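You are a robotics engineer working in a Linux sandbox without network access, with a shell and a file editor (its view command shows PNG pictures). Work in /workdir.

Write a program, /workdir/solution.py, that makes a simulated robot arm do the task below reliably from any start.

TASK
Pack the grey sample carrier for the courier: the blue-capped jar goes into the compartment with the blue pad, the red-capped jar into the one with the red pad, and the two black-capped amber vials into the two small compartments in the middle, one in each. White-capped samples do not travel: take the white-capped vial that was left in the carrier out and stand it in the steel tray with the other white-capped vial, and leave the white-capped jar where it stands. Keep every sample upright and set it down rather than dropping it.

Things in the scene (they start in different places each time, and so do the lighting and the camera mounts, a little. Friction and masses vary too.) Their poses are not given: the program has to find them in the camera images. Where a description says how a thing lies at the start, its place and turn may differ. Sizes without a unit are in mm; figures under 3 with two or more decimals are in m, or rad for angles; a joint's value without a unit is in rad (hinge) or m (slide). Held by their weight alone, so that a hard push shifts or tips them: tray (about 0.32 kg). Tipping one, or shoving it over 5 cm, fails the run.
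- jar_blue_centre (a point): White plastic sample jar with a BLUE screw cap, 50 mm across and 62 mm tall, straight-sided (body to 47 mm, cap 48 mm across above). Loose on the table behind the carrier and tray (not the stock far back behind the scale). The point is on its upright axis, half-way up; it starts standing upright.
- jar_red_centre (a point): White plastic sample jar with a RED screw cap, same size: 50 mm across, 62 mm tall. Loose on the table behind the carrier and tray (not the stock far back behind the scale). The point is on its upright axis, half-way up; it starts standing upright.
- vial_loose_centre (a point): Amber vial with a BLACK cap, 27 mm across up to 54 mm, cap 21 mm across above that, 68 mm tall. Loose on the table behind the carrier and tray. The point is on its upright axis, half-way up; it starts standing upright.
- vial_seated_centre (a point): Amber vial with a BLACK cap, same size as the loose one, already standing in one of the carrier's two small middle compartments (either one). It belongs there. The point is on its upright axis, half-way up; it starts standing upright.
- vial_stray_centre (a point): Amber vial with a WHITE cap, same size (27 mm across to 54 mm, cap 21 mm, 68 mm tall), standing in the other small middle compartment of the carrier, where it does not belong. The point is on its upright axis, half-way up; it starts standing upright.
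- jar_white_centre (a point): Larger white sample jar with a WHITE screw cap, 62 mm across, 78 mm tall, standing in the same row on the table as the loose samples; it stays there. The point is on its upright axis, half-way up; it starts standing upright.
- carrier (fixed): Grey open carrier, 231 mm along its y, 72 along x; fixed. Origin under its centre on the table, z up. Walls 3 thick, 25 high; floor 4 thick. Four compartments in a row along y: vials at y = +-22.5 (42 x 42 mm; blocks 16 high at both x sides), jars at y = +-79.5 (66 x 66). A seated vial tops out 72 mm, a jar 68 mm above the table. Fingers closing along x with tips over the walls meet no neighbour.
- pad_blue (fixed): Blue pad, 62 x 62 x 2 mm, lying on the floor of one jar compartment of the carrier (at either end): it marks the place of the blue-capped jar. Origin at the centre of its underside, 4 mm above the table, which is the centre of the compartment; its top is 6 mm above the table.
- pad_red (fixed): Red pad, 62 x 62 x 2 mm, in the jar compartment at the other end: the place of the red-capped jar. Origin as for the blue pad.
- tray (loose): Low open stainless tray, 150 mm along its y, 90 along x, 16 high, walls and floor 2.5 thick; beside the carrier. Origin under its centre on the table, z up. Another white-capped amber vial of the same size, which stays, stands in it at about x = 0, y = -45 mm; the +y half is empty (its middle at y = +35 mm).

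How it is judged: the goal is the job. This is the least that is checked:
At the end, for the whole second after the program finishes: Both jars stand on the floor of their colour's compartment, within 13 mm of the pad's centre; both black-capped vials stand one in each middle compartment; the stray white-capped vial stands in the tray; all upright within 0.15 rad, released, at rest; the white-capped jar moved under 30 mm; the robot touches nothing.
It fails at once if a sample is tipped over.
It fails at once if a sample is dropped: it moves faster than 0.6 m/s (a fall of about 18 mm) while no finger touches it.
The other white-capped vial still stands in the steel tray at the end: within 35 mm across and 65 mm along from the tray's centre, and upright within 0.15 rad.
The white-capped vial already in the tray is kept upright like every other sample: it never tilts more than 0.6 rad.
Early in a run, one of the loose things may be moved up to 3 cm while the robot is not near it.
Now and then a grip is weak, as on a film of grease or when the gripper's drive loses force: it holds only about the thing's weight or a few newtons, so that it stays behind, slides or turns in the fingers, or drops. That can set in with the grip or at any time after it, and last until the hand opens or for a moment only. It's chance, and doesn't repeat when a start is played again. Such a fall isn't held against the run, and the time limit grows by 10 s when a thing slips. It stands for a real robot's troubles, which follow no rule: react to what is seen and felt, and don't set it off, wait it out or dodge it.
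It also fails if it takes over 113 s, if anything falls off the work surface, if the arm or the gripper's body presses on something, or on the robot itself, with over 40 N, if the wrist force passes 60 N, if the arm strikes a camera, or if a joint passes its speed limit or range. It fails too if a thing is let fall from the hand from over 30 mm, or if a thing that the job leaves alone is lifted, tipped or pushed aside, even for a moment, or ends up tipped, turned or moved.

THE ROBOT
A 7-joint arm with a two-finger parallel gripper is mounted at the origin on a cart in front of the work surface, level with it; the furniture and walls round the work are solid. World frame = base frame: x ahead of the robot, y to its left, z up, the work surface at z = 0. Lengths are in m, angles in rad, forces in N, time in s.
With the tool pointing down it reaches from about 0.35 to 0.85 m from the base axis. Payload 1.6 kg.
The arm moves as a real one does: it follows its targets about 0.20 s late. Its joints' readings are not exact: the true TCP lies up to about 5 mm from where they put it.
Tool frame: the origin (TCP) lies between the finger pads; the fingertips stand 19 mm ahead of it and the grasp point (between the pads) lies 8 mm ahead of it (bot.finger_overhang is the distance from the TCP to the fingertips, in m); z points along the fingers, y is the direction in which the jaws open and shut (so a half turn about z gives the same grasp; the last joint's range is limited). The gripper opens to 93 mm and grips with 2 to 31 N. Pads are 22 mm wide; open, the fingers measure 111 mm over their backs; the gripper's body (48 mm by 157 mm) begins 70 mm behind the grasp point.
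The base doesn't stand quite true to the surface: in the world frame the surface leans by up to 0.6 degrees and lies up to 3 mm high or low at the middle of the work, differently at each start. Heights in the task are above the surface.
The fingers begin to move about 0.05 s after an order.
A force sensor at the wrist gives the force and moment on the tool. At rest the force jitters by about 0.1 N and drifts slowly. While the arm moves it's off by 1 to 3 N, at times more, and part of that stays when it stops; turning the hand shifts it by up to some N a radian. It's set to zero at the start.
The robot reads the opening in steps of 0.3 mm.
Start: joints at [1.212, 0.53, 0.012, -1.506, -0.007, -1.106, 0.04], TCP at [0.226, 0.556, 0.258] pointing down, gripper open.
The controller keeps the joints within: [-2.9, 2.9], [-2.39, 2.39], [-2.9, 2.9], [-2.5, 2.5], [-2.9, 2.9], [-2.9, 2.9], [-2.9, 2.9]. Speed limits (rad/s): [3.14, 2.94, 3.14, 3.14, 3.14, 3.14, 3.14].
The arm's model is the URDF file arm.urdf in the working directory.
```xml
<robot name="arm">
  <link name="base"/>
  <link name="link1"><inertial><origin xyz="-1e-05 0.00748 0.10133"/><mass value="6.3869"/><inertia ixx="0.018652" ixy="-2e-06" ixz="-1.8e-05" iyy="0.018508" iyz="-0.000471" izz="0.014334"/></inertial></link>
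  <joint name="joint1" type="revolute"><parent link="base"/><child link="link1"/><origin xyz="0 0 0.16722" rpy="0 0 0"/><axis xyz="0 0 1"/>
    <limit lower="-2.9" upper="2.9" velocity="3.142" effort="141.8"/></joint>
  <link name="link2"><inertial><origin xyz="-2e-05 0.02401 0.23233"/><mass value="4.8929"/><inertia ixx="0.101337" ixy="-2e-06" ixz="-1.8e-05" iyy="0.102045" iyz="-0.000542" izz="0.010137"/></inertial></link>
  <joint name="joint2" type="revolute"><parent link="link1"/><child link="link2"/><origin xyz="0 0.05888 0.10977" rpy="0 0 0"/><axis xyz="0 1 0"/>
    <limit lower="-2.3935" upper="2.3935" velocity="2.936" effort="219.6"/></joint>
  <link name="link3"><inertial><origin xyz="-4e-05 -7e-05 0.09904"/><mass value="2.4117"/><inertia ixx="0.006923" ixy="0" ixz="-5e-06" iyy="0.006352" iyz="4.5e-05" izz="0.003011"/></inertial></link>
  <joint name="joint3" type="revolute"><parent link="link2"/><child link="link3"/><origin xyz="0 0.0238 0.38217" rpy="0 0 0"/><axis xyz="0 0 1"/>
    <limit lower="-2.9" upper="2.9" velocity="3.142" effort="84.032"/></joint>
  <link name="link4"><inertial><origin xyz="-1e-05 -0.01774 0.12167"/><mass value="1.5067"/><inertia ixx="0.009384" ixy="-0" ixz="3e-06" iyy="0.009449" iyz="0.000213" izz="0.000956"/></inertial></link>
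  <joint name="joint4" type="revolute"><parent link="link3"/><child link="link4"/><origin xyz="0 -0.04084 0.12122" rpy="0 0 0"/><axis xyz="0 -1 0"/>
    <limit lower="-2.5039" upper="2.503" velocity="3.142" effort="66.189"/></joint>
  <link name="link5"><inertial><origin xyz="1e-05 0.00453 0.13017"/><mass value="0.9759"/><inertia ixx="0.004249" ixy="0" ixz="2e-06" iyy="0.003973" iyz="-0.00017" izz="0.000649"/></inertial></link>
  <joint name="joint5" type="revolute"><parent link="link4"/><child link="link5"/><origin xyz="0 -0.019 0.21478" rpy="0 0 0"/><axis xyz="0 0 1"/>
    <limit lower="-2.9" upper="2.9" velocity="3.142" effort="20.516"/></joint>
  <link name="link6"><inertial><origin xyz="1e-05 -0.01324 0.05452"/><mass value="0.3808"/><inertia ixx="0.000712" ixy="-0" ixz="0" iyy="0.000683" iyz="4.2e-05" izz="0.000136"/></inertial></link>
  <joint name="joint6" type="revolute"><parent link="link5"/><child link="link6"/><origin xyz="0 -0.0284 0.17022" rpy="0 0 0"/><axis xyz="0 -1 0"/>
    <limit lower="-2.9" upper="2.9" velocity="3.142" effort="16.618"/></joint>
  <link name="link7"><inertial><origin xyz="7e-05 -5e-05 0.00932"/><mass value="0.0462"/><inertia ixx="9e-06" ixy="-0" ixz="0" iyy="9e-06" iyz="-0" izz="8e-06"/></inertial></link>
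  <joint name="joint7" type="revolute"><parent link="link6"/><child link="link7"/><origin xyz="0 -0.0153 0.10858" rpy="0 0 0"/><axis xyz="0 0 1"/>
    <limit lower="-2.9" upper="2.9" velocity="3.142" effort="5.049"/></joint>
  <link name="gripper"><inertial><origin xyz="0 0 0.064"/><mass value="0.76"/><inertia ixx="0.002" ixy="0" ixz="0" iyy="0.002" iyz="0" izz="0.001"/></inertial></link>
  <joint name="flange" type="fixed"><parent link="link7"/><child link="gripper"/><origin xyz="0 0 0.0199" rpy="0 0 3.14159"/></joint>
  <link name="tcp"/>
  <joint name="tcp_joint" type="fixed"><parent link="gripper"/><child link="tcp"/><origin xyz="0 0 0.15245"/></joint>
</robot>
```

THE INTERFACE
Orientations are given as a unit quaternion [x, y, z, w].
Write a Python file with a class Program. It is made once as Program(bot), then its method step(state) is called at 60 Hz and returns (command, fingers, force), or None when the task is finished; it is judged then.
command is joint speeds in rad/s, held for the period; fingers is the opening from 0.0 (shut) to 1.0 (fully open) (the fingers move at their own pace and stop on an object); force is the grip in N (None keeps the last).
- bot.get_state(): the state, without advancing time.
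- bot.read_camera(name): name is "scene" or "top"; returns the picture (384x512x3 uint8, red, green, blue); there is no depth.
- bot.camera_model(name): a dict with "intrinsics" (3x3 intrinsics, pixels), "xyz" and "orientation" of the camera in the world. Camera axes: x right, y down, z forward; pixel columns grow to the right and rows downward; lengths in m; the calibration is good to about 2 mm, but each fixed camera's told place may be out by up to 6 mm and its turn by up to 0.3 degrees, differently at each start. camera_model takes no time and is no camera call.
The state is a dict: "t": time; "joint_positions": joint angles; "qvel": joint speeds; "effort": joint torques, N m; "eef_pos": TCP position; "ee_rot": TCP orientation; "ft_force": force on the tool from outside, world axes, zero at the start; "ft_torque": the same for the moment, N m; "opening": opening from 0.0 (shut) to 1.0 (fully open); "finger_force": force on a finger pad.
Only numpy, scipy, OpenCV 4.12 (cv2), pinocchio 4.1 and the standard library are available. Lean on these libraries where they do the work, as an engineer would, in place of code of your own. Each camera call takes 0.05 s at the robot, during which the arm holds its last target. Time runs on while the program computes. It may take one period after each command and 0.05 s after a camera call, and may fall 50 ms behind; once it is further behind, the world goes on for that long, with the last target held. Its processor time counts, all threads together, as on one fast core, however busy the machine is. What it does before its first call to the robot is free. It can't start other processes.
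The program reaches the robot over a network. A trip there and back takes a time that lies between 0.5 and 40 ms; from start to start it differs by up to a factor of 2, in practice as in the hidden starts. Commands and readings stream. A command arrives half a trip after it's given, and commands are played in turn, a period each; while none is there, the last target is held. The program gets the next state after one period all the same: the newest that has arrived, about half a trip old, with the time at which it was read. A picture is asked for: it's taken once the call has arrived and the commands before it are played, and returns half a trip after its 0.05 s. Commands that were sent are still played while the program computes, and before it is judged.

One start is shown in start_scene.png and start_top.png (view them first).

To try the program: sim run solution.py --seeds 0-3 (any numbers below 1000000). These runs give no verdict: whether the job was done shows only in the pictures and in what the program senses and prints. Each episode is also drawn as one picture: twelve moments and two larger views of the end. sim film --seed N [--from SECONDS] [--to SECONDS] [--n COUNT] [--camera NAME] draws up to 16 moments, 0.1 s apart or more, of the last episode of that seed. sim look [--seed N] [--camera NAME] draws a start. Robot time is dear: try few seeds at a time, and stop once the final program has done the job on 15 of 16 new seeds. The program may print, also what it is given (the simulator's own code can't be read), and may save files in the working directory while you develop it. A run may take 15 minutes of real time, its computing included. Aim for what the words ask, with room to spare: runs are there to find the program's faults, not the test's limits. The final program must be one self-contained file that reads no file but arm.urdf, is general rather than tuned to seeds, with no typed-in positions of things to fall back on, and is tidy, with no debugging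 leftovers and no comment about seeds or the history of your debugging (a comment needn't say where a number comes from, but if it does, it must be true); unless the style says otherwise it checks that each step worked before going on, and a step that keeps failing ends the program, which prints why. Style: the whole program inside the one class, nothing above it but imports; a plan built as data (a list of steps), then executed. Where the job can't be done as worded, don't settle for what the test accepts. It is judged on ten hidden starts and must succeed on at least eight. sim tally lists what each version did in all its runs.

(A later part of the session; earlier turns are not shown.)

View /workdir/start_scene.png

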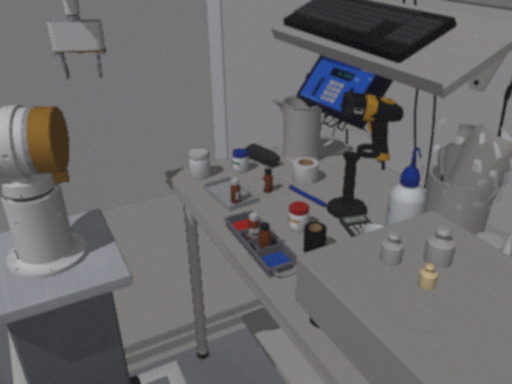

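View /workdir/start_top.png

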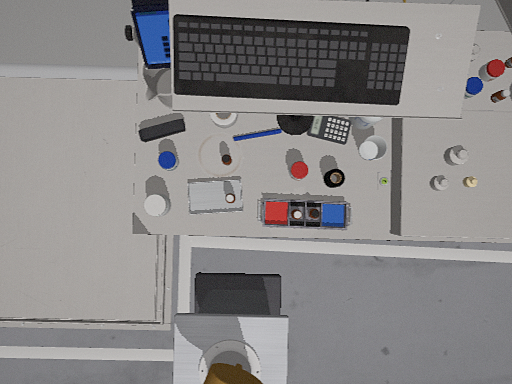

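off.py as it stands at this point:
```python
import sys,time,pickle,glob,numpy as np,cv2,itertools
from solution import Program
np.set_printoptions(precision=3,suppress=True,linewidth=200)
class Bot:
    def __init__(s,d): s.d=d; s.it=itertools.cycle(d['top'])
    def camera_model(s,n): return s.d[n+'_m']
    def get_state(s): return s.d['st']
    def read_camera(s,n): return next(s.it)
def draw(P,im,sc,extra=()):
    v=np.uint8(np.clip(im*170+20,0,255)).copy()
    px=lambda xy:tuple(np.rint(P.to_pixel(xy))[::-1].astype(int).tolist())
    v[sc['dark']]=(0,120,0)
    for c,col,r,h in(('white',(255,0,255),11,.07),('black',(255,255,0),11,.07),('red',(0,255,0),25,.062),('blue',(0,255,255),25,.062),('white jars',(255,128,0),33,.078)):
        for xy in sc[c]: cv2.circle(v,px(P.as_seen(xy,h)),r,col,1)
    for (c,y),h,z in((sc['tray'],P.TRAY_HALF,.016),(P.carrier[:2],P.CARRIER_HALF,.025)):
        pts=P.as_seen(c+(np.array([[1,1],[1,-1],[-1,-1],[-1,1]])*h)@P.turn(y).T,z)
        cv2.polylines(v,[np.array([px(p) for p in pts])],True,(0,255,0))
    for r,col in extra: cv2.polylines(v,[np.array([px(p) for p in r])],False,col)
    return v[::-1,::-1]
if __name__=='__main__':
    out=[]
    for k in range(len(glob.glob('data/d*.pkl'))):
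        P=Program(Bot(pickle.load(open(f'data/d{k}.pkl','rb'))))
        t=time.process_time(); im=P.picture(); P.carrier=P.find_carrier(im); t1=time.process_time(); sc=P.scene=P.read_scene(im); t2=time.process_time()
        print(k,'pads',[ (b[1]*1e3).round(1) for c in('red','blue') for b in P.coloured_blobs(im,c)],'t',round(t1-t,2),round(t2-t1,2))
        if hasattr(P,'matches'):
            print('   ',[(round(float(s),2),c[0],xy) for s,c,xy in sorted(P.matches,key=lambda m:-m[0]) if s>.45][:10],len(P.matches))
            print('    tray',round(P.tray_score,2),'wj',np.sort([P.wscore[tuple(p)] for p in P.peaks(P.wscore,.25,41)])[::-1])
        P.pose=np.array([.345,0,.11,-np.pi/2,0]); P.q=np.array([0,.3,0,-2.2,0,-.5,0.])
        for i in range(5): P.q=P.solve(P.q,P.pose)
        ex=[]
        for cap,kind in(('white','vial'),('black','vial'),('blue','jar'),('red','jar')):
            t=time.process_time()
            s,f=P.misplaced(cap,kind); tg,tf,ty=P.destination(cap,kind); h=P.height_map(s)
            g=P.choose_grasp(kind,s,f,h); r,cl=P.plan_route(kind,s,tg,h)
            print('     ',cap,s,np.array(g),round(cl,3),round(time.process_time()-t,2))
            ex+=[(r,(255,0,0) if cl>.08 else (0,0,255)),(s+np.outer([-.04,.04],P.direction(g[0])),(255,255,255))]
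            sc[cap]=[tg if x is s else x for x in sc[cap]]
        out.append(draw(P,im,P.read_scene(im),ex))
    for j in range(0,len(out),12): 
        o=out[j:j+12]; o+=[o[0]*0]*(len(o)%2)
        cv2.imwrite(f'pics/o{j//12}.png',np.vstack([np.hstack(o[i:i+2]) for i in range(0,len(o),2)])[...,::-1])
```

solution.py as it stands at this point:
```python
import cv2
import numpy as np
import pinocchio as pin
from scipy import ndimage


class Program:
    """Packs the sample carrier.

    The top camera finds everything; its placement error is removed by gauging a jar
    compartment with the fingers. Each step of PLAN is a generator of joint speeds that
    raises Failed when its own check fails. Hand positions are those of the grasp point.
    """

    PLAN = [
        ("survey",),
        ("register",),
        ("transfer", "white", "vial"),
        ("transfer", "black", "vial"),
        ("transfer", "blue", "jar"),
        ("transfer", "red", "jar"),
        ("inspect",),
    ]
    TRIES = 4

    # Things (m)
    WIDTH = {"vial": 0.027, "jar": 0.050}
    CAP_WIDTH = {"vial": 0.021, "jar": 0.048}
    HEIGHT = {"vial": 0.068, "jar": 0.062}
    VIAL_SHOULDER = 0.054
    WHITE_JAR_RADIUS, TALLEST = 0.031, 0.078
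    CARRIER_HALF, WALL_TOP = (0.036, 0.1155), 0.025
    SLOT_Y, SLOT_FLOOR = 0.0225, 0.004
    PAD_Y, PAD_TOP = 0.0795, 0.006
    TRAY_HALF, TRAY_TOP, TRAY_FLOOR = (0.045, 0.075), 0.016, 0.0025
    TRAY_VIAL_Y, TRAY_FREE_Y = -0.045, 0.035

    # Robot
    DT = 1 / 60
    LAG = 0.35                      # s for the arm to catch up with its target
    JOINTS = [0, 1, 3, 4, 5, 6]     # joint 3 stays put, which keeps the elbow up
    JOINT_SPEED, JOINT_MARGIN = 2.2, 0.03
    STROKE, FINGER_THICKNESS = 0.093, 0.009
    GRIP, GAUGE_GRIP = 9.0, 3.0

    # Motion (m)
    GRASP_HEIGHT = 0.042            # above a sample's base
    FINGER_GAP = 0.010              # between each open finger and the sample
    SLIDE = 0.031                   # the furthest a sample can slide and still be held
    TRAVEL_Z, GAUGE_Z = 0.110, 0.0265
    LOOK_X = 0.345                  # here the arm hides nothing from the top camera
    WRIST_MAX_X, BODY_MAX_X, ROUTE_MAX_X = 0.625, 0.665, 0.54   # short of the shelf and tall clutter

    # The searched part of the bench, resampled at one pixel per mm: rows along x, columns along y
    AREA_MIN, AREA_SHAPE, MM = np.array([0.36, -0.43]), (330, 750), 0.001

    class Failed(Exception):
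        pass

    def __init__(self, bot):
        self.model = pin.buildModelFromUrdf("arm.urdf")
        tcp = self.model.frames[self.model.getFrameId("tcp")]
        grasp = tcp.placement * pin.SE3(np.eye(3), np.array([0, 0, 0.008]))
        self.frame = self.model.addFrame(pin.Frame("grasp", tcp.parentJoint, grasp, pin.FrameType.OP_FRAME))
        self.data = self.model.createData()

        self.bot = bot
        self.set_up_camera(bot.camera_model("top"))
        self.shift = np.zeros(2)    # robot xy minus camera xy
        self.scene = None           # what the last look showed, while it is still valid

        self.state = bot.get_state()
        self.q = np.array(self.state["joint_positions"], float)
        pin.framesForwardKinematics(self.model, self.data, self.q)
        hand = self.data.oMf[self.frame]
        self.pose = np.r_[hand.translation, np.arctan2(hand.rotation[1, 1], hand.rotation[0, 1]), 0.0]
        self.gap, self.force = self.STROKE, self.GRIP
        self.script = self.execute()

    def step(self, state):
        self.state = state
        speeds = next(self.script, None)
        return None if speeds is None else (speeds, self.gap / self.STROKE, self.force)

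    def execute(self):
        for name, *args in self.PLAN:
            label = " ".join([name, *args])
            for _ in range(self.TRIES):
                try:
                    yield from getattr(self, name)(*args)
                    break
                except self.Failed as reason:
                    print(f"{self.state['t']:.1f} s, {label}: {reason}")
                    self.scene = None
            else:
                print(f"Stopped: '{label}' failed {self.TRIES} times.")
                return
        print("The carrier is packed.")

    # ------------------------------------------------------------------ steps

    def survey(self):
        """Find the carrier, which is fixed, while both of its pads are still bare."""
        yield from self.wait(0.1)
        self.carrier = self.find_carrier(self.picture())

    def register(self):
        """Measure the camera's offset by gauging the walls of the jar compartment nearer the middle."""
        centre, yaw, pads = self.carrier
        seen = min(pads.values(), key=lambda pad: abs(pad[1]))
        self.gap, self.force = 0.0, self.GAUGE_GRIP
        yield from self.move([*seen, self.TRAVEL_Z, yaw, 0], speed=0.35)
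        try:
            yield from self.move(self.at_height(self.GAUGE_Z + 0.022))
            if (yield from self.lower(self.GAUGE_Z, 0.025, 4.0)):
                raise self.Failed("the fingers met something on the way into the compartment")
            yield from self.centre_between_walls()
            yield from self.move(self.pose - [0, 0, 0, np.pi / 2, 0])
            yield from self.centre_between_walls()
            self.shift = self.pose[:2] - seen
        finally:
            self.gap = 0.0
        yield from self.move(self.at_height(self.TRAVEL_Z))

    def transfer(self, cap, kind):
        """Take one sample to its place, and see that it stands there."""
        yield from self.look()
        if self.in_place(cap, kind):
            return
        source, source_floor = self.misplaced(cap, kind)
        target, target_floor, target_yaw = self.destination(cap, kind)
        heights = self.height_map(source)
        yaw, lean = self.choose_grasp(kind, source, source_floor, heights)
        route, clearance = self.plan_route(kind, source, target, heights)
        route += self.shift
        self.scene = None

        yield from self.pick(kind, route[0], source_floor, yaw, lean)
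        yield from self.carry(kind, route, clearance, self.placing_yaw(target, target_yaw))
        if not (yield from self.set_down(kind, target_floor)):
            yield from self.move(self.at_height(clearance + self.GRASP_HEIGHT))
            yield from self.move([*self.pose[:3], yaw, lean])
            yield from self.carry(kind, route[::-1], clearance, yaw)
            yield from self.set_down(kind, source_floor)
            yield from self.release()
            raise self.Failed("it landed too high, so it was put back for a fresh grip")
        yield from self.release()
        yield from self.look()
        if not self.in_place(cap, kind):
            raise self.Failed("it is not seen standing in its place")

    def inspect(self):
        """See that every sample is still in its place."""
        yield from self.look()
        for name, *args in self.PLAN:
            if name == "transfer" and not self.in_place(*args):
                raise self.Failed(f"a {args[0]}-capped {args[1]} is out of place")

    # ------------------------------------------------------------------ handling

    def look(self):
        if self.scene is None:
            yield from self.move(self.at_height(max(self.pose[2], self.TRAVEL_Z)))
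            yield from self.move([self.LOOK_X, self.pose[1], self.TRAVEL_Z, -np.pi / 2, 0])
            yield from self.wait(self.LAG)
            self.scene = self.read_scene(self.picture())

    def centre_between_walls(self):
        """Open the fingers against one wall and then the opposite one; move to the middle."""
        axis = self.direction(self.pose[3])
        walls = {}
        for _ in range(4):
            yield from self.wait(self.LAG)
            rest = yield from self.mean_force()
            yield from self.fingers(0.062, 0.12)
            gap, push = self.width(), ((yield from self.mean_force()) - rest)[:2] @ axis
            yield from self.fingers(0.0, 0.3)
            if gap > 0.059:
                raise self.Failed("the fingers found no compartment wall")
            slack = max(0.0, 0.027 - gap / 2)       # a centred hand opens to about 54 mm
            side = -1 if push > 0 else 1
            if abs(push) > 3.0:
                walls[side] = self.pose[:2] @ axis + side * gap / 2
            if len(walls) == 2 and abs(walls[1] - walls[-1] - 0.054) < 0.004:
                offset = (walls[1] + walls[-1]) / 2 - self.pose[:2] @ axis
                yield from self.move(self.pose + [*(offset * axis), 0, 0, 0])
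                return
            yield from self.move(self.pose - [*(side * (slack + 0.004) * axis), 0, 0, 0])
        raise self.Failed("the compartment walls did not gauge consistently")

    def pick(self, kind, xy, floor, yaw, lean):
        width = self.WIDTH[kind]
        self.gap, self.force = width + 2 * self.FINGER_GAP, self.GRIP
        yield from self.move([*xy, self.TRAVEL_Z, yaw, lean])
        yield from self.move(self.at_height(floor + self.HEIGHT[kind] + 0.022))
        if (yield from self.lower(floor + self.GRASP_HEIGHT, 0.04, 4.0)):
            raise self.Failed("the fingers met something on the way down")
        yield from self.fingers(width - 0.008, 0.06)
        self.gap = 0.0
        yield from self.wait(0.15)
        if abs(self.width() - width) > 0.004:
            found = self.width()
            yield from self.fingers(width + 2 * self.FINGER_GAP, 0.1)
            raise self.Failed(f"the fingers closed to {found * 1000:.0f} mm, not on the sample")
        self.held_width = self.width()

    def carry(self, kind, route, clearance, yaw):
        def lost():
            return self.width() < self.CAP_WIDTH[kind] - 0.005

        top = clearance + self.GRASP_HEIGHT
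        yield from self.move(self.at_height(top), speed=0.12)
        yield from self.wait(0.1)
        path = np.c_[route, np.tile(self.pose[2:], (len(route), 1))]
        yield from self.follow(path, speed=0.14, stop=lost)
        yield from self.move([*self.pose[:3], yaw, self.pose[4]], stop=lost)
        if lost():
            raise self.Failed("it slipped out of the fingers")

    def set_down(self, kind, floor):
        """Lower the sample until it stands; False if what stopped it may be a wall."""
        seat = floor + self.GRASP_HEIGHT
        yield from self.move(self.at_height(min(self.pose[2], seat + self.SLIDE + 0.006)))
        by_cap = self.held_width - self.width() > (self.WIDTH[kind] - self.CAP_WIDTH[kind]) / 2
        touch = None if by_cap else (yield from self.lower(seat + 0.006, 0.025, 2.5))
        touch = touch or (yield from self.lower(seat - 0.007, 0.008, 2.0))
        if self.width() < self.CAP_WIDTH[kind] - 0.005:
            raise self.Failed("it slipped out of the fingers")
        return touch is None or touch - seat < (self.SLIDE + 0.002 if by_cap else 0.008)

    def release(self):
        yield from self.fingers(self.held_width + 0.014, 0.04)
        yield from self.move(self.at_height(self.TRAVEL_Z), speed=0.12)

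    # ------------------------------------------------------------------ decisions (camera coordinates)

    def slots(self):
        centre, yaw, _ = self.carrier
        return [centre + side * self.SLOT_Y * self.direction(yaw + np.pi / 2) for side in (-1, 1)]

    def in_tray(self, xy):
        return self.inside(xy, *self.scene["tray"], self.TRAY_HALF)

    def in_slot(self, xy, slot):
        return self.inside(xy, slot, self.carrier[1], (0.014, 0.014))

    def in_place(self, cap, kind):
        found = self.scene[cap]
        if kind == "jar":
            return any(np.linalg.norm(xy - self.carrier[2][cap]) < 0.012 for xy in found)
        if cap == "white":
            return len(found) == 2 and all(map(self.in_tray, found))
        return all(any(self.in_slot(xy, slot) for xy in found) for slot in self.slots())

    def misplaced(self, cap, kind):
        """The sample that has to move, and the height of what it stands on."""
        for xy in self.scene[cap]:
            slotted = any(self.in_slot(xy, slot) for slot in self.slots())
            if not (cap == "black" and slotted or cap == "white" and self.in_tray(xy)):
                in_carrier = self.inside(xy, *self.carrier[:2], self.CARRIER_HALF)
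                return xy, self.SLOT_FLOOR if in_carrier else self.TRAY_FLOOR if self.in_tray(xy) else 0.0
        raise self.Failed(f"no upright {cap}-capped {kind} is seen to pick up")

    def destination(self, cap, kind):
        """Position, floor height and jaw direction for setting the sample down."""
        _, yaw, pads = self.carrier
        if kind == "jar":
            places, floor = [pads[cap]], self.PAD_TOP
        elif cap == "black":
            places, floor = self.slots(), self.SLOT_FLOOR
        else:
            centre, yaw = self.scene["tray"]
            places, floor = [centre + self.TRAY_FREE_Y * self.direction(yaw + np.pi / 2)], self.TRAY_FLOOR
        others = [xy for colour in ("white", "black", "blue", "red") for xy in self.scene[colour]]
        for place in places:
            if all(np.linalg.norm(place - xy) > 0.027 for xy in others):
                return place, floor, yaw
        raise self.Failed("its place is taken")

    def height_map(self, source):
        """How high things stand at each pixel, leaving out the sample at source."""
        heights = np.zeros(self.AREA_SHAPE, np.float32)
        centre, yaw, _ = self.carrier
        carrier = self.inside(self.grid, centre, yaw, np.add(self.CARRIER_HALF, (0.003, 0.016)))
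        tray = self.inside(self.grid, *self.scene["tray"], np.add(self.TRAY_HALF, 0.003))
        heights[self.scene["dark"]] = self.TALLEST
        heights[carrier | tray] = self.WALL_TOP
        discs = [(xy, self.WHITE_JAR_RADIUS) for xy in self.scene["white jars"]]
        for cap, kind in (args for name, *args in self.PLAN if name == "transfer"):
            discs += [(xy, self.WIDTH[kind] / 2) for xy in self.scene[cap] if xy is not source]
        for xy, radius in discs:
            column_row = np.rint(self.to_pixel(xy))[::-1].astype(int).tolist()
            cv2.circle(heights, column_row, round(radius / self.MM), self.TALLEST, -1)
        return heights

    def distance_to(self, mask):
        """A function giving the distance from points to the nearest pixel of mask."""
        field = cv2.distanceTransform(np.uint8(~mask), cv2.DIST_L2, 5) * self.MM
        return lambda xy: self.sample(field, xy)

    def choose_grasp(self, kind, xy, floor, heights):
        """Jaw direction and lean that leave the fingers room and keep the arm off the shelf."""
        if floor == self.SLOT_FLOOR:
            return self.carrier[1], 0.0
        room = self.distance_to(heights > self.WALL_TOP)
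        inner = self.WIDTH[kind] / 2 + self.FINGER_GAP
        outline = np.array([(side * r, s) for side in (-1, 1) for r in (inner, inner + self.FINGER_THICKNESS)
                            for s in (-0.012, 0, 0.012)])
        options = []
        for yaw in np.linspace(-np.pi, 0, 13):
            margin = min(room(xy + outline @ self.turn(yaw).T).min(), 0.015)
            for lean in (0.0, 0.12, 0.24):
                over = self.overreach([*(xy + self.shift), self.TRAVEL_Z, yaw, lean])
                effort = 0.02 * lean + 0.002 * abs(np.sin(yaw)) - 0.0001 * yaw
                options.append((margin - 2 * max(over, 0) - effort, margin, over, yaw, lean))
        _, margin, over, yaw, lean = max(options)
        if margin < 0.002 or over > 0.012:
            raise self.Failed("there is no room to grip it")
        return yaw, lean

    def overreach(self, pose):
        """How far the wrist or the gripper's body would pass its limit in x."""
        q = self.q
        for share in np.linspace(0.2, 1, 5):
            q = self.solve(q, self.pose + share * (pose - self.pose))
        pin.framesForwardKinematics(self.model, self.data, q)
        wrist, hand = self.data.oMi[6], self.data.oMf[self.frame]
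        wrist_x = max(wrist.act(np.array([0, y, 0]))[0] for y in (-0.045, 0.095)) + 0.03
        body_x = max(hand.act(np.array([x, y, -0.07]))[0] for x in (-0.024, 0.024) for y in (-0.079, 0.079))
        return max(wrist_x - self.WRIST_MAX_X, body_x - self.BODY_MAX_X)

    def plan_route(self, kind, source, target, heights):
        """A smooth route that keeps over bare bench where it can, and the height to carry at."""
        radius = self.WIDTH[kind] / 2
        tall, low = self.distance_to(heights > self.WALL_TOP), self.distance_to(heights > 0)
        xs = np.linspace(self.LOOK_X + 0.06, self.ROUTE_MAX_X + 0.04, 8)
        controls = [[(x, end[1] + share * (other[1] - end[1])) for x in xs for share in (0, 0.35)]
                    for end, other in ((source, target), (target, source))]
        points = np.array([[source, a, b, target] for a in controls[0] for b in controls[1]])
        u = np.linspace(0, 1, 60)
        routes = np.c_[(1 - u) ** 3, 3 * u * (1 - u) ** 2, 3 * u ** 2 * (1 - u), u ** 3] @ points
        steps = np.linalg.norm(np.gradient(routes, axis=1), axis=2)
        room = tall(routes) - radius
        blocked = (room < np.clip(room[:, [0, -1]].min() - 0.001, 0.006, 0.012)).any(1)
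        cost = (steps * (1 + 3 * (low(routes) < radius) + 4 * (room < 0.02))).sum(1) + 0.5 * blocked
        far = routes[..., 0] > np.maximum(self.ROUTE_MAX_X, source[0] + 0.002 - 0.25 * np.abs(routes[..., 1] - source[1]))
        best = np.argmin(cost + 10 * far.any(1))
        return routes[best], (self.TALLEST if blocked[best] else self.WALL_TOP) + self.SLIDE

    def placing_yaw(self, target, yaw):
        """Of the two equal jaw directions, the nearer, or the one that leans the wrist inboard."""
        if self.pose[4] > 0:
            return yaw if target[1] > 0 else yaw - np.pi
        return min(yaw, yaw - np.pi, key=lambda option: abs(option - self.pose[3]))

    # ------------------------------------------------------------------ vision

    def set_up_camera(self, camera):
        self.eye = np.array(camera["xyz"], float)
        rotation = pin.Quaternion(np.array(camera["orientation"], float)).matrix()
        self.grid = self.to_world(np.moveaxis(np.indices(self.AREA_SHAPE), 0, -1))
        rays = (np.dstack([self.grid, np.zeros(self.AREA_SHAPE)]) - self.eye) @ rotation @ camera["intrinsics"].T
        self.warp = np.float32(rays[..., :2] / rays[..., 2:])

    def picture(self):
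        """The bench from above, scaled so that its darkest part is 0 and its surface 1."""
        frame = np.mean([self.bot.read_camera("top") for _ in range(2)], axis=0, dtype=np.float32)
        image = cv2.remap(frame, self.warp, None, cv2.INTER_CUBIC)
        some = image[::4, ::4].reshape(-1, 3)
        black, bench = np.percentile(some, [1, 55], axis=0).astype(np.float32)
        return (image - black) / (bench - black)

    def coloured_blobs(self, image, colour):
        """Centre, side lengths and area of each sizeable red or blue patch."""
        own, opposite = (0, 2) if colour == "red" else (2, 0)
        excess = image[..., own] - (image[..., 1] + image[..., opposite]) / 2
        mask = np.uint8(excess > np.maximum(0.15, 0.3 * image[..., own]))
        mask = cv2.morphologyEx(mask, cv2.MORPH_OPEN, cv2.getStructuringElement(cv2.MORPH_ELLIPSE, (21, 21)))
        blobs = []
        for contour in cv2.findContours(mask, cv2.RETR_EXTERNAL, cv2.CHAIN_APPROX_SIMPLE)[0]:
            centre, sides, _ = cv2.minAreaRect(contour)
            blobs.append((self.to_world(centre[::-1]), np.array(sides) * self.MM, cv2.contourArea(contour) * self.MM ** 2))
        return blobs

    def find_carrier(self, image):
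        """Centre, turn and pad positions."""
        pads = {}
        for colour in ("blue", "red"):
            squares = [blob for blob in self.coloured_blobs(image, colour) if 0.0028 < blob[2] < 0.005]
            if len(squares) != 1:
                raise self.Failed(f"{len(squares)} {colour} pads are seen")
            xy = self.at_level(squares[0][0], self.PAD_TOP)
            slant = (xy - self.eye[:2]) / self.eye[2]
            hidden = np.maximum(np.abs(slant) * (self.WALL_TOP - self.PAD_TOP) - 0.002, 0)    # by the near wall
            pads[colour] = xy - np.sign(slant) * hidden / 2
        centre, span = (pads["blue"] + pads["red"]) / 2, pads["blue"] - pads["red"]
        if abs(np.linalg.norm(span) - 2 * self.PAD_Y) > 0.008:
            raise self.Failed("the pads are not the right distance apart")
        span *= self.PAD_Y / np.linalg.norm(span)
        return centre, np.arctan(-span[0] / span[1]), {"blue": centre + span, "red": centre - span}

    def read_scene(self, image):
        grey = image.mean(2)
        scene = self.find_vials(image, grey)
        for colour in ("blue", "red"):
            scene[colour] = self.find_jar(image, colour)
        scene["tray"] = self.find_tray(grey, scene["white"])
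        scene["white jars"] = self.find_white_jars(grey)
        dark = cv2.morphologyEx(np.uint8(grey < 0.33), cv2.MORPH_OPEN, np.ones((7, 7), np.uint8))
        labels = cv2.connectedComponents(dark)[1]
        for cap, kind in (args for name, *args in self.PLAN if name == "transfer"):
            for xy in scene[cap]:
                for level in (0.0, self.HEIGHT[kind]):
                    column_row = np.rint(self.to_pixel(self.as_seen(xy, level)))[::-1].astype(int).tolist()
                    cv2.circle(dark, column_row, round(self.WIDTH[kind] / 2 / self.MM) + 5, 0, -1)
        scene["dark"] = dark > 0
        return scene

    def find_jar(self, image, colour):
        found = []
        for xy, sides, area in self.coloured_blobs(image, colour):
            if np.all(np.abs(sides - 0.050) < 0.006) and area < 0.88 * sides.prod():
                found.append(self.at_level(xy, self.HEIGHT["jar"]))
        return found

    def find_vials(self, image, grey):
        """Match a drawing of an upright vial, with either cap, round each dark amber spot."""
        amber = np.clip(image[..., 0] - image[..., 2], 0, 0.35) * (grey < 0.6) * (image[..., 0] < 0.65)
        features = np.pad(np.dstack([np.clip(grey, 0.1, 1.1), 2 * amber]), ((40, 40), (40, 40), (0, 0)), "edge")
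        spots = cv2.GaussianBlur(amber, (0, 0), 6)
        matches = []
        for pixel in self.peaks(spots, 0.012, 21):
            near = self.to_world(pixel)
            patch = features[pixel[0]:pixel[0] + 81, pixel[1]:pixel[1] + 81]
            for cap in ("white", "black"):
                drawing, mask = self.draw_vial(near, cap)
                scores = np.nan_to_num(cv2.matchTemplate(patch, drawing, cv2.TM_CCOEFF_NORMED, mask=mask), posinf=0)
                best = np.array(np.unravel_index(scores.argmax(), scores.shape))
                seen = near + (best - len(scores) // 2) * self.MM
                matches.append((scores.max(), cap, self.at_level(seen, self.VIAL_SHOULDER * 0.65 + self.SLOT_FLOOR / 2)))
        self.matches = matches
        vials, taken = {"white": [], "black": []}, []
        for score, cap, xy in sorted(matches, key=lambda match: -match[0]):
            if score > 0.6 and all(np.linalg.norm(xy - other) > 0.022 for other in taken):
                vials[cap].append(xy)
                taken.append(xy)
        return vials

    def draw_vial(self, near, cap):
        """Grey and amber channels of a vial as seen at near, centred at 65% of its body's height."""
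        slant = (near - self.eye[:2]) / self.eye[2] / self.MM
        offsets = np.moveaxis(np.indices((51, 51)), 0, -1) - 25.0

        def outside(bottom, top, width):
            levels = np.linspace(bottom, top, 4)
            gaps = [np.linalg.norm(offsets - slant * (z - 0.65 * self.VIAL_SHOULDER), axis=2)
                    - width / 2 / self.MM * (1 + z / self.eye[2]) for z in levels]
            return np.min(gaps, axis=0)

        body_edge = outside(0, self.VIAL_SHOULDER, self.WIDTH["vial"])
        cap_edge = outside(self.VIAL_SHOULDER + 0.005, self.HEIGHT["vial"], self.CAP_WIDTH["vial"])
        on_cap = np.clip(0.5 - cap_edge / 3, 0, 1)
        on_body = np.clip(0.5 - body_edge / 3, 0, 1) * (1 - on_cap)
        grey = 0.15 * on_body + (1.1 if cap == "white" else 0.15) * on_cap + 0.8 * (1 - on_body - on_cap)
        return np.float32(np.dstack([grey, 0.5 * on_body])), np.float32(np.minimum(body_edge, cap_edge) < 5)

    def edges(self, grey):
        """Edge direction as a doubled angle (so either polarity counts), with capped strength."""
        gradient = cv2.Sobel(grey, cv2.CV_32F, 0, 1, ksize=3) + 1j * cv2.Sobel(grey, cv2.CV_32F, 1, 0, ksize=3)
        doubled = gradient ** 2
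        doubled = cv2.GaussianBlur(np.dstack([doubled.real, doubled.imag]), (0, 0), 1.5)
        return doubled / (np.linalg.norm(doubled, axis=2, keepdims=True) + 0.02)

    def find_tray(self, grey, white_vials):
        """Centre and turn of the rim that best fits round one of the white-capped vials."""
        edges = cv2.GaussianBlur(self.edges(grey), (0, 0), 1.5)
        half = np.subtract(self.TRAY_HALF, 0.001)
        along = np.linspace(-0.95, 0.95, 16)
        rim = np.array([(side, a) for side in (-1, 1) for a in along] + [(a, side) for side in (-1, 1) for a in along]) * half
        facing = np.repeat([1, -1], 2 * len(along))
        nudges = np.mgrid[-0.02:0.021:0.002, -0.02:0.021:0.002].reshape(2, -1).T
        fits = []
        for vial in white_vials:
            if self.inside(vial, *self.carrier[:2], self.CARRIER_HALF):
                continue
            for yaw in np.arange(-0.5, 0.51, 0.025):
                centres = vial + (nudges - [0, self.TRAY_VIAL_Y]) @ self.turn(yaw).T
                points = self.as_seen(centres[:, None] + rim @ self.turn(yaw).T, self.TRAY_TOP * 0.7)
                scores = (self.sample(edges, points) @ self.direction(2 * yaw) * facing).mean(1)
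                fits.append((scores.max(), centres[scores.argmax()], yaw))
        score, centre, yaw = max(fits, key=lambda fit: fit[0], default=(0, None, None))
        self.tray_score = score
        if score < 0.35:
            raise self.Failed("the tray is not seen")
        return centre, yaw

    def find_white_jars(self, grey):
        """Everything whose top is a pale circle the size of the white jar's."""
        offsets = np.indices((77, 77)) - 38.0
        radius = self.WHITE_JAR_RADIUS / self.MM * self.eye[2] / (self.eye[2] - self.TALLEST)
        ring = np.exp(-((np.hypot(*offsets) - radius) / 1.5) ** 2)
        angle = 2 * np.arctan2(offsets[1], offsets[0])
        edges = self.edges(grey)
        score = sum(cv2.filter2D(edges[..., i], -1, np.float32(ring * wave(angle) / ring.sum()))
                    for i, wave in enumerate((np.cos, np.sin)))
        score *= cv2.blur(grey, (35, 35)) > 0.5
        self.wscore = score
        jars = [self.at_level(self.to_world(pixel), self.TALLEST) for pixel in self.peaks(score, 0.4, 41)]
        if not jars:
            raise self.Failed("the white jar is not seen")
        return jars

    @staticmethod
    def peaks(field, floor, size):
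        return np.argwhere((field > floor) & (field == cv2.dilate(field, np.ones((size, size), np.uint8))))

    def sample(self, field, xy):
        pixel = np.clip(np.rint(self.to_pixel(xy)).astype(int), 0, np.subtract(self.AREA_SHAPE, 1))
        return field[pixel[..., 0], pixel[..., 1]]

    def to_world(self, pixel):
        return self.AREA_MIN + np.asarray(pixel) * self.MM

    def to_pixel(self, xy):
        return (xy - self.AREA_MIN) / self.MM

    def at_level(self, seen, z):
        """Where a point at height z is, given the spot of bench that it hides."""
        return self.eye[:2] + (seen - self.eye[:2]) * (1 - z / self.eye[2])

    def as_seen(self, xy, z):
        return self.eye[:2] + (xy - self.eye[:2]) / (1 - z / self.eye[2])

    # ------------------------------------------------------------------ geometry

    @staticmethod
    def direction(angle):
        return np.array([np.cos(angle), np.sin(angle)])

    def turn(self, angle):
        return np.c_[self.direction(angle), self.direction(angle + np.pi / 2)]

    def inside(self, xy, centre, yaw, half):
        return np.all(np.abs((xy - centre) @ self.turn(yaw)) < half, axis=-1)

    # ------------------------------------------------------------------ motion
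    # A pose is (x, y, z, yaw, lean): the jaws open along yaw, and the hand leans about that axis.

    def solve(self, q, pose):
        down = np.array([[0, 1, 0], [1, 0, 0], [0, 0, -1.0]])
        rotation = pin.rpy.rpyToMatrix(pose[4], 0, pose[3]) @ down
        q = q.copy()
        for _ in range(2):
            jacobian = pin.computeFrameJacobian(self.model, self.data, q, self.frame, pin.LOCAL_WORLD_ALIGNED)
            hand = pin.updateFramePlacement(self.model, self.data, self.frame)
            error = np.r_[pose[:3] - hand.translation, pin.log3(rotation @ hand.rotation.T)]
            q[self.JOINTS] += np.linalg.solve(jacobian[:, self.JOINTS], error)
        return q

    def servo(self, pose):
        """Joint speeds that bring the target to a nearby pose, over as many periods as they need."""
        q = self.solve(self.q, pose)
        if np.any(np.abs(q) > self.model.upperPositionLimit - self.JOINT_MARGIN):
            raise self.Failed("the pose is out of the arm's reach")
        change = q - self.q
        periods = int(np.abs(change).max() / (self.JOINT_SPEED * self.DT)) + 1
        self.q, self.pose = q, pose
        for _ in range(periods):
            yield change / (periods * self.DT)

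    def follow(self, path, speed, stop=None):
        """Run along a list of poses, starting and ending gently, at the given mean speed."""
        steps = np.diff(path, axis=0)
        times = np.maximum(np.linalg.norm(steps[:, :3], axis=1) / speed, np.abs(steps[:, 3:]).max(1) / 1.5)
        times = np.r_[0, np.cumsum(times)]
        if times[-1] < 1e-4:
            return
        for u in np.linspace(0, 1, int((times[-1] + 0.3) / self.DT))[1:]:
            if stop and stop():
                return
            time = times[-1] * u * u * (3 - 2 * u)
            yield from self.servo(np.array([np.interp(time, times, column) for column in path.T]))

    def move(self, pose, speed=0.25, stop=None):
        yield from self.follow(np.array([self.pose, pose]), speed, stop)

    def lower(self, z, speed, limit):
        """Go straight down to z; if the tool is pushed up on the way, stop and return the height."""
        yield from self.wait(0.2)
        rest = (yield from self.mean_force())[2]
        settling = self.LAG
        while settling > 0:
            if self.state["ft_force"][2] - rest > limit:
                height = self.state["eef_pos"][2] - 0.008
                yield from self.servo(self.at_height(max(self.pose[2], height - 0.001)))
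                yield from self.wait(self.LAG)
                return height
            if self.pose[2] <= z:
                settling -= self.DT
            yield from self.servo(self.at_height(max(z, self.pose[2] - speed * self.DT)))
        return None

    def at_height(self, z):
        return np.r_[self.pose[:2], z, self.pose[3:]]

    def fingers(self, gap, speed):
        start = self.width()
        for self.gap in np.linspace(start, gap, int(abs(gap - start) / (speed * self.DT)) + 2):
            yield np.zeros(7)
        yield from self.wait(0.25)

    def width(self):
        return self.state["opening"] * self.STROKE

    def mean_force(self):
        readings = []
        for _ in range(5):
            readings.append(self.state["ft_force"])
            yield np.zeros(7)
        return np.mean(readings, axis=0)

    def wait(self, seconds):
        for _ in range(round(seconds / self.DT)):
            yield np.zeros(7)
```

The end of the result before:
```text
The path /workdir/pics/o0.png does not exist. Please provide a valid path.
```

```bash
cd /workdir; sed -i 's/self.peaks(score, 0.4, 41)/self.peaks(score, 0.55, 41)/; s/^        self.model = pin.buildModelFromUrdf/        cv2.setNumThreads(1)\n&/' solution.py
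python3 - <<'E'
s=open('off.py').read()
s=s.replace("            g=P.choose_grasp(kind,s,f,h); r","            try: g=P.choose_grasp(kind,s,f,h)\n            except P.Failed as e: print('!!!!',e); g=(0,0)\n            r")
open('off.py','w').write(s)
E
python3 off.py
```

View /workdir/pics/o0.png

```text
0 pads [array([49., 49.]), array([65.1, 64.6]), array([48., 48.]), array([64.7, 64.5])] t 0.05 0.49
    [(0.91, 'w', array([ 0.5  , -0.291])), (0.87, 'b', array([0.532, 0.081])), (0.84, 'w', array([0.448, 0.101])), (0.81, 'b', array([0.452, 0.151])), (0.58, 'b', array([ 0.5  , -0.289]))] 20
    tray 0.7 wj [0.78  0.618 0.459 0.449 0.44  0.436 0.429 0.418 0.385 0.384 0.368 0.354 0.295 0.283 0.279 0.278 0.264 0.26  0.257 0.254]
      white [0.448 0.101] [-0.122  0.   ] 0.056 0.04
      black [0.532 0.081] [0. 0.] 0.056 0.12
      blue [ 0.501 -0.102] [0. 0.] 0.056 0.1
      red [0.601 0.162] [-1.047  0.12 ] 0.056 0.1
1 pads [array([49., 49.]), array([64.2, 64. ]), array([48.1, 48.8]), array([64.2, 64.1])] t 0.05 0.47
    [(0.88, 'b', array([ 0.586, -0.004])), (0.86, 'w', array([0.48 , 0.044])), (0.86, 'w', array([ 0.448, -0.202])), (0.82, 'b', array([ 0.444, -0.162])), (0.5, 'w', array([ 0.534, -0.415]))] 22
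    tray 0.75 wj [0.799 0.702 0.643 0.57  0.471 0.438 0.434 0.421 0.398 0.375 0.361 0.342 0.302 0.299 0.29  0.29  0.289 0.286 0.284 0.277 0.263 0.258 0.256 0.255]
      white [ 0.448 -0.202] [0.107 0.   ] 0.109 0.03
      black [ 0.586 -0.004] [0. 0.] 0.109 0.08
      blue [0.571 0.079] [0. 0.] 0.109 0.08
      red [0.505 0.225] [0. 0.] 0.056 0.08
2 pads [array([49., 48.]), array([62., 65.]), array([49., 47.]), array([64., 63.])] t 0.04 0.47
    [(0.87, 'b', array([0.521, 0.238])), (0.87, 'b', array([ 0.43 , -0.304])), (0.86, 'w', array([ 0.432, -0.26 ])), (0.82, 'w', array([0.436, 0.033])), (0.49, 'w', array([ 0.452, -0.394])), (0.48, 'w', array([ 0.409, -0.393])), (0.46, 'b', array([0.436, 0.032])), (0.46, 'w', array([ 0.586, -0.334]))] 20
    tray 0.75 wj [0.878 0.799 0.559 0.467 0.461 0.443 0.409 0.368 0.347 0.343 0.336 0.329 0.323 0.322 0.315 0.309 0.297 0.296 0.293 0.274 0.271 0.27  0.267 0.257 0.253]
      white [ 0.432 -0.26 ] [0.019 0.   ] 0.056 0.04
      black [0.521 0.238] [0. 0.] 0.056 0.09
      blue [0.553 0.053] [0. 0.] 0.056 0.09
      red [ 0.578 -0.128] [-3.142  0.12 ] 0.109 0.09
3 pads [array([50., 47.]), array([63.8, 64.5]), array([49., 48.]), array([64.2, 64.3])] t 0.04 0.52
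    [(0.89, 'w', array([ 0.435, -0.194])), (0.84, 'w', array([0.446, 0.132])), (0.82, 'b', array([0.556, 0.093])), (0.79, 'b', array([0.439, 0.081])), (0.59, 'w', array([0.435, 0.221])), (0.56, 'w', array([0.468, 0.218]))] 24
    tray 0.67 wj [0.766 0.655 0.444 0.438 0.417 0.401 0.385 0.38  0.378 0.363 0.357 0.311 0.309 0.302 0.279 0.271 0.269 0.268 0.267 0.264 0.257 0.256 0.253 0.251]
      white [0.446 0.132] [-0.097  0.   ] 0.056 0.04
      black [0.556 0.093] [0. 0.] 0.056 0.11
      blue [ 0.539 -0.195] [0. 0.] 0.056 0.1
      red [ 0.581 -0.073] [0. 0.] 0.056 0.1
4 pads [array([48., 47.]), array([63.6, 63. ]), array([48.8, 48.1]), array([63.4, 63.3])] t 0.05 0.41
    [(0.9, 'b', array([ 0.593, -0.032])), (0.84, 'w', array([ 0.447, -0.214])), (0.84, 'w', array([0.439, 0.112])), (0.8, 'b', array([ 0.454, -0.17 ])), (0.56, 'b', array([0.439, 0.112])), (0.46, 'w', array([ 0.561, -0.354]))] 24
    tray 0.79 wj [0.726 0.689 0.668 0.556 0.502 0.457 0.451 0.416 0.414 0.403 0.39  0.347 0.328 0.303 0.301 0.299 0.289 0.287 0.271 0.263 0.256 0.253]
      white [ 0.447 -0.214] [-0.057  0.   ] 0.109 0.03
      black [ 0.593 -0.032] [-1.047  0.   ] 0.109 0.07
      blue [0.528 0.06 ] [0. 0.] 0.056 0.07
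      red [ 0.559 -0.146] [0. 0.] 0.109 0.07
5 pads [array([48.8, 48.1]), array([64.5, 64.6]), array([48., 48.]), array([65.6, 64.2])] t 0.04 0.44
    [(0.91, 'b', array([0.544, 0.15 ])), (0.89, 'w', array([0.441, 0.079])), (0.87, 'w', array([ 0.449, -0.23 ])), (0.85, 'b', array([0.445, 0.124])), (0.57, 'b', array([ 0.449, -0.229])), (0.48, 'w', array([0.452, 0.217]))] 24
    tray 0.77 wj [0.754 0.738 0.518 0.486 0.476 0.471 0.436 0.418 0.413 0.385 0.341 0.313 0.311 0.297 0.276 0.272 0.269 0.266 0.264 0.263 0.262 0.26  0.258 0.254 0.253]
      white [0.441 0.079] [-0.107  0.   ] 0.056 0.03
      black [0.544 0.15 ] [0. 0.] 0.056 0.06
      blue [ 0.517 -0.042] [0. 0.] 0.056 0.07
      red [0.533 0.068] [0. 0.] 0.056 0.08
6 pads [array([49., 48.]), array([65.2, 64.4]), array([48.1, 48.8]), array([64., 65.])] t 0.03 0.36
    [(0.89, 'b', array([0.546, 0.247])), (0.88, 'w', array([0.469, 0.032])), (0.88, 'b', array([0.472, 0.073])), (0.85, 'w', array([ 0.435, -0.301])), (0.53, 'b', array([ 0.436, -0.299])), (0.49, 'w', array([0.503, 0.172])), (0.48, 'w', array([0.46 , 0.173]))] 26
    tray 0.83 wj [0.787 0.718 0.452 0.442 0.439 0.435 0.413 0.391 0.381 0.369 0.355 0.351 0.351 0.331 0.322 0.321 0.315 0.315 0.312 0.307 0.298 0.298 0.295 0.293 0.286 0.277 0.271 0.26  0.251]
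      white [0.469 0.032] [-0.032  0.   ] 0.056 0.03
      black [0.546 0.247] [0. 0.] 0.056 0.06
      blue [0.583 0.032] [0. 0.] 0.056 0.07
      red [ 0.533 -0.161] [0. 0.] 0.109 0.07
7 pads [array([48., 49.]), array([63.9, 63.8]), array([48., 48.]), array([65.3, 64.5])] t 0.03 0.39
    [(0.9, 'w', array([ 0.43 , -0.254])), (0.89, 'b', array([0.574, 0.143])), (0.86, 'b', array([ 0.431, -0.203])), (0.85, 'w', array([0.451, 0.08 ])), (0.49, 'w', array([ 0.44 , -0.347])), (0.48, 'w', array([ 0.44 , -0.347])), (0.47, 'b', array([0.452, 0.079])), (0.46, 'w', array([ 0.397, -0.343])), (0.46, 'w', array([ 0.58 , -0.297]))] 30
    tray 0.79 wj [0.81  0.767 0.702 0.533 0.503 0.468 0.45  0.429 0.368 0.365 0.355 0.329 0.321 0.314 0.312 0.302 0.294 0.274 0.271 0.266 0.261 0.259]
      white [ 0.43  -0.254] [-0.065  0.   ] 0.109 0.03
      black [0.574 0.143] [0. 0.] 0.109 0.06
      blue [0.596 0.071] [-0.785  0.12 ] 0.056 0.07
      red [ 0.557 -0.053] [0. 0.] 0.109 0.07
8 pads [array([49., 49.]), array([63.8, 64. ]), array([48., 48.]), array([63.8, 63.3])] t 0.03 0.36
    [(0.9, 'b', array([0.585, 0.234])), (0.87, 'w', array([0.47 , 0.123])), (0.87, 'w', array([ 0.437, -0.297])), (0.82, 'b', array([0.466, 0.165])), (0.57, 'b', array([ 0.437, -0.295])), (0.5, 'w', array([0.687, 0.032])), (0.49, 'w', array([0.687, 0.033])), (0.49, 'b', array([0.697, 0.012])), (0.47, 'w', array([ 0.557, -0.341])), (0.46, 'b', array([ 0.592, -0.098]))] 28
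    tray 0.83 wj [0.737 0.692 0.517 0.492 0.469 0.445 0.431 0.401 0.373 0.336 0.333 0.33  0.323 0.309 0.306 0.301 0.299 0.294 0.294 0.283 0.272 0.268 0.267 0.262]
      white [0.47  0.123] [0.069 0.   ] 0.056 0.03
      black [0.585 0.234] [0.   0.12] 0.056 0.06
      blue [ 0.6   -0.086] [-1.047  0.12 ] 0.109 0.06
      red [ 0.49  -0.115] [0. 0.] 0.056 0.07
9 pads [array([48.8, 48.1]), array([63.5, 64.7]), array([48., 47.]), array([62.9, 65.3])] t 0.03 0.31
    [(0.9, 'b', array([0.575, 0.251])), (0.88, 'w', array([ 0.473, -0.202])), (0.84, 'b', array([ 0.47 , -0.157])), (0.81, 'w', array([0.491, 0.028])), (0.47, 'w', array([0.576, 0.254]))] 22
    tray 0.74 wj [0.725 0.715 0.526 0.49  0.45  0.427 0.417 0.409 0.398 0.363 0.357 0.346 0.342 0.32  0.304 0.302 0.289 0.288 0.282 0.257 0.256]
      white [ 0.473 -0.202] [0.066 0.   ] 0.109 0.03
      black [0.575 0.251] [0. 0.] 0.109 0.06
      blue [0.59  0.012] [-0.785  0.   ] 0.109 0.06
      red [0.563 0.147] [0. 0.] 0.109 0.06
10 pads [array([48., 49.]), array([64.9, 64.8]), array([48.8, 48.1]), array([64.4, 64. ])] t 0.04 0.39
    [(0.94, 'b', array([0.588, 0.204])), (0.88, 'w', array([0.435, 0.003])), (0.86, 'w', array([ 0.441, -0.336])), (0.86, 'b', array([0.439, 0.048])), (0.52, 'b', array([ 0.441, -0.334])), (0.48, 'w', array([ 0.543, -0.421])), (0.45, 'w', array([ 0.559, -0.346]))] 30
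    tray 0.83 wj [0.866 0.691 0.633 0.459 0.454 0.446 0.445 0.43  0.411 0.409 0.391 0.358 0.346 0.322 0.317 0.315 0.278 0.277 0.276 0.275 0.26  0.256 0.252]
      white [0.435 0.003] [-0.088  0.   ] 0.056 0.03
      black [0.588 0.204] [-0.524  0.12 ] 0.109 0.06
      blue [0.526 0.064] [0. 0.] 0.056 0.06
      red [ 0.557 -0.206] [0. 0.] 0.056 0.06
11 pads [array([48.1, 48.8]), array([63.4, 63.2]), array([47.4, 48.1]), array([64.3, 64.3])] t 0.03 0.36
    [(0.89, 'b', array([0.507, 0.062])), (0.87, 'w', array([ 0.44 , -0.218])), (0.87, 'w', array([0.424, 0.082])), (0.77, 'b', array([0.429, 0.125])), (0.51, 'b', array([ 0.44 , -0.218])), (0.5, 'w', array([0.441, 0.214])), (0.49, 'w', array([0.415, 0.216])), (0.45, 'w', array([ 0.559, -0.335]))] 26
    tray 0.72 wj [0.756 0.672 0.57  0.417 0.414 0.406 0.39  0.353 0.35  0.338 0.333 0.328 0.326 0.323 0.318 0.315 0.312 0.305 0.3   0.298 0.293 0.29  0.271 0.261 0.259 0.256]
      white [0.424 0.082] [-0.115  0.   ] 0.056 0.03
      black [0.507 0.062] [0. 0.] 0.056 0.06
      blue [ 0.558 -0.123] [0. 0.] 0.109 0.06
      red [ 0.531 -0.015] [0. 0.] 0.056 0.07
```

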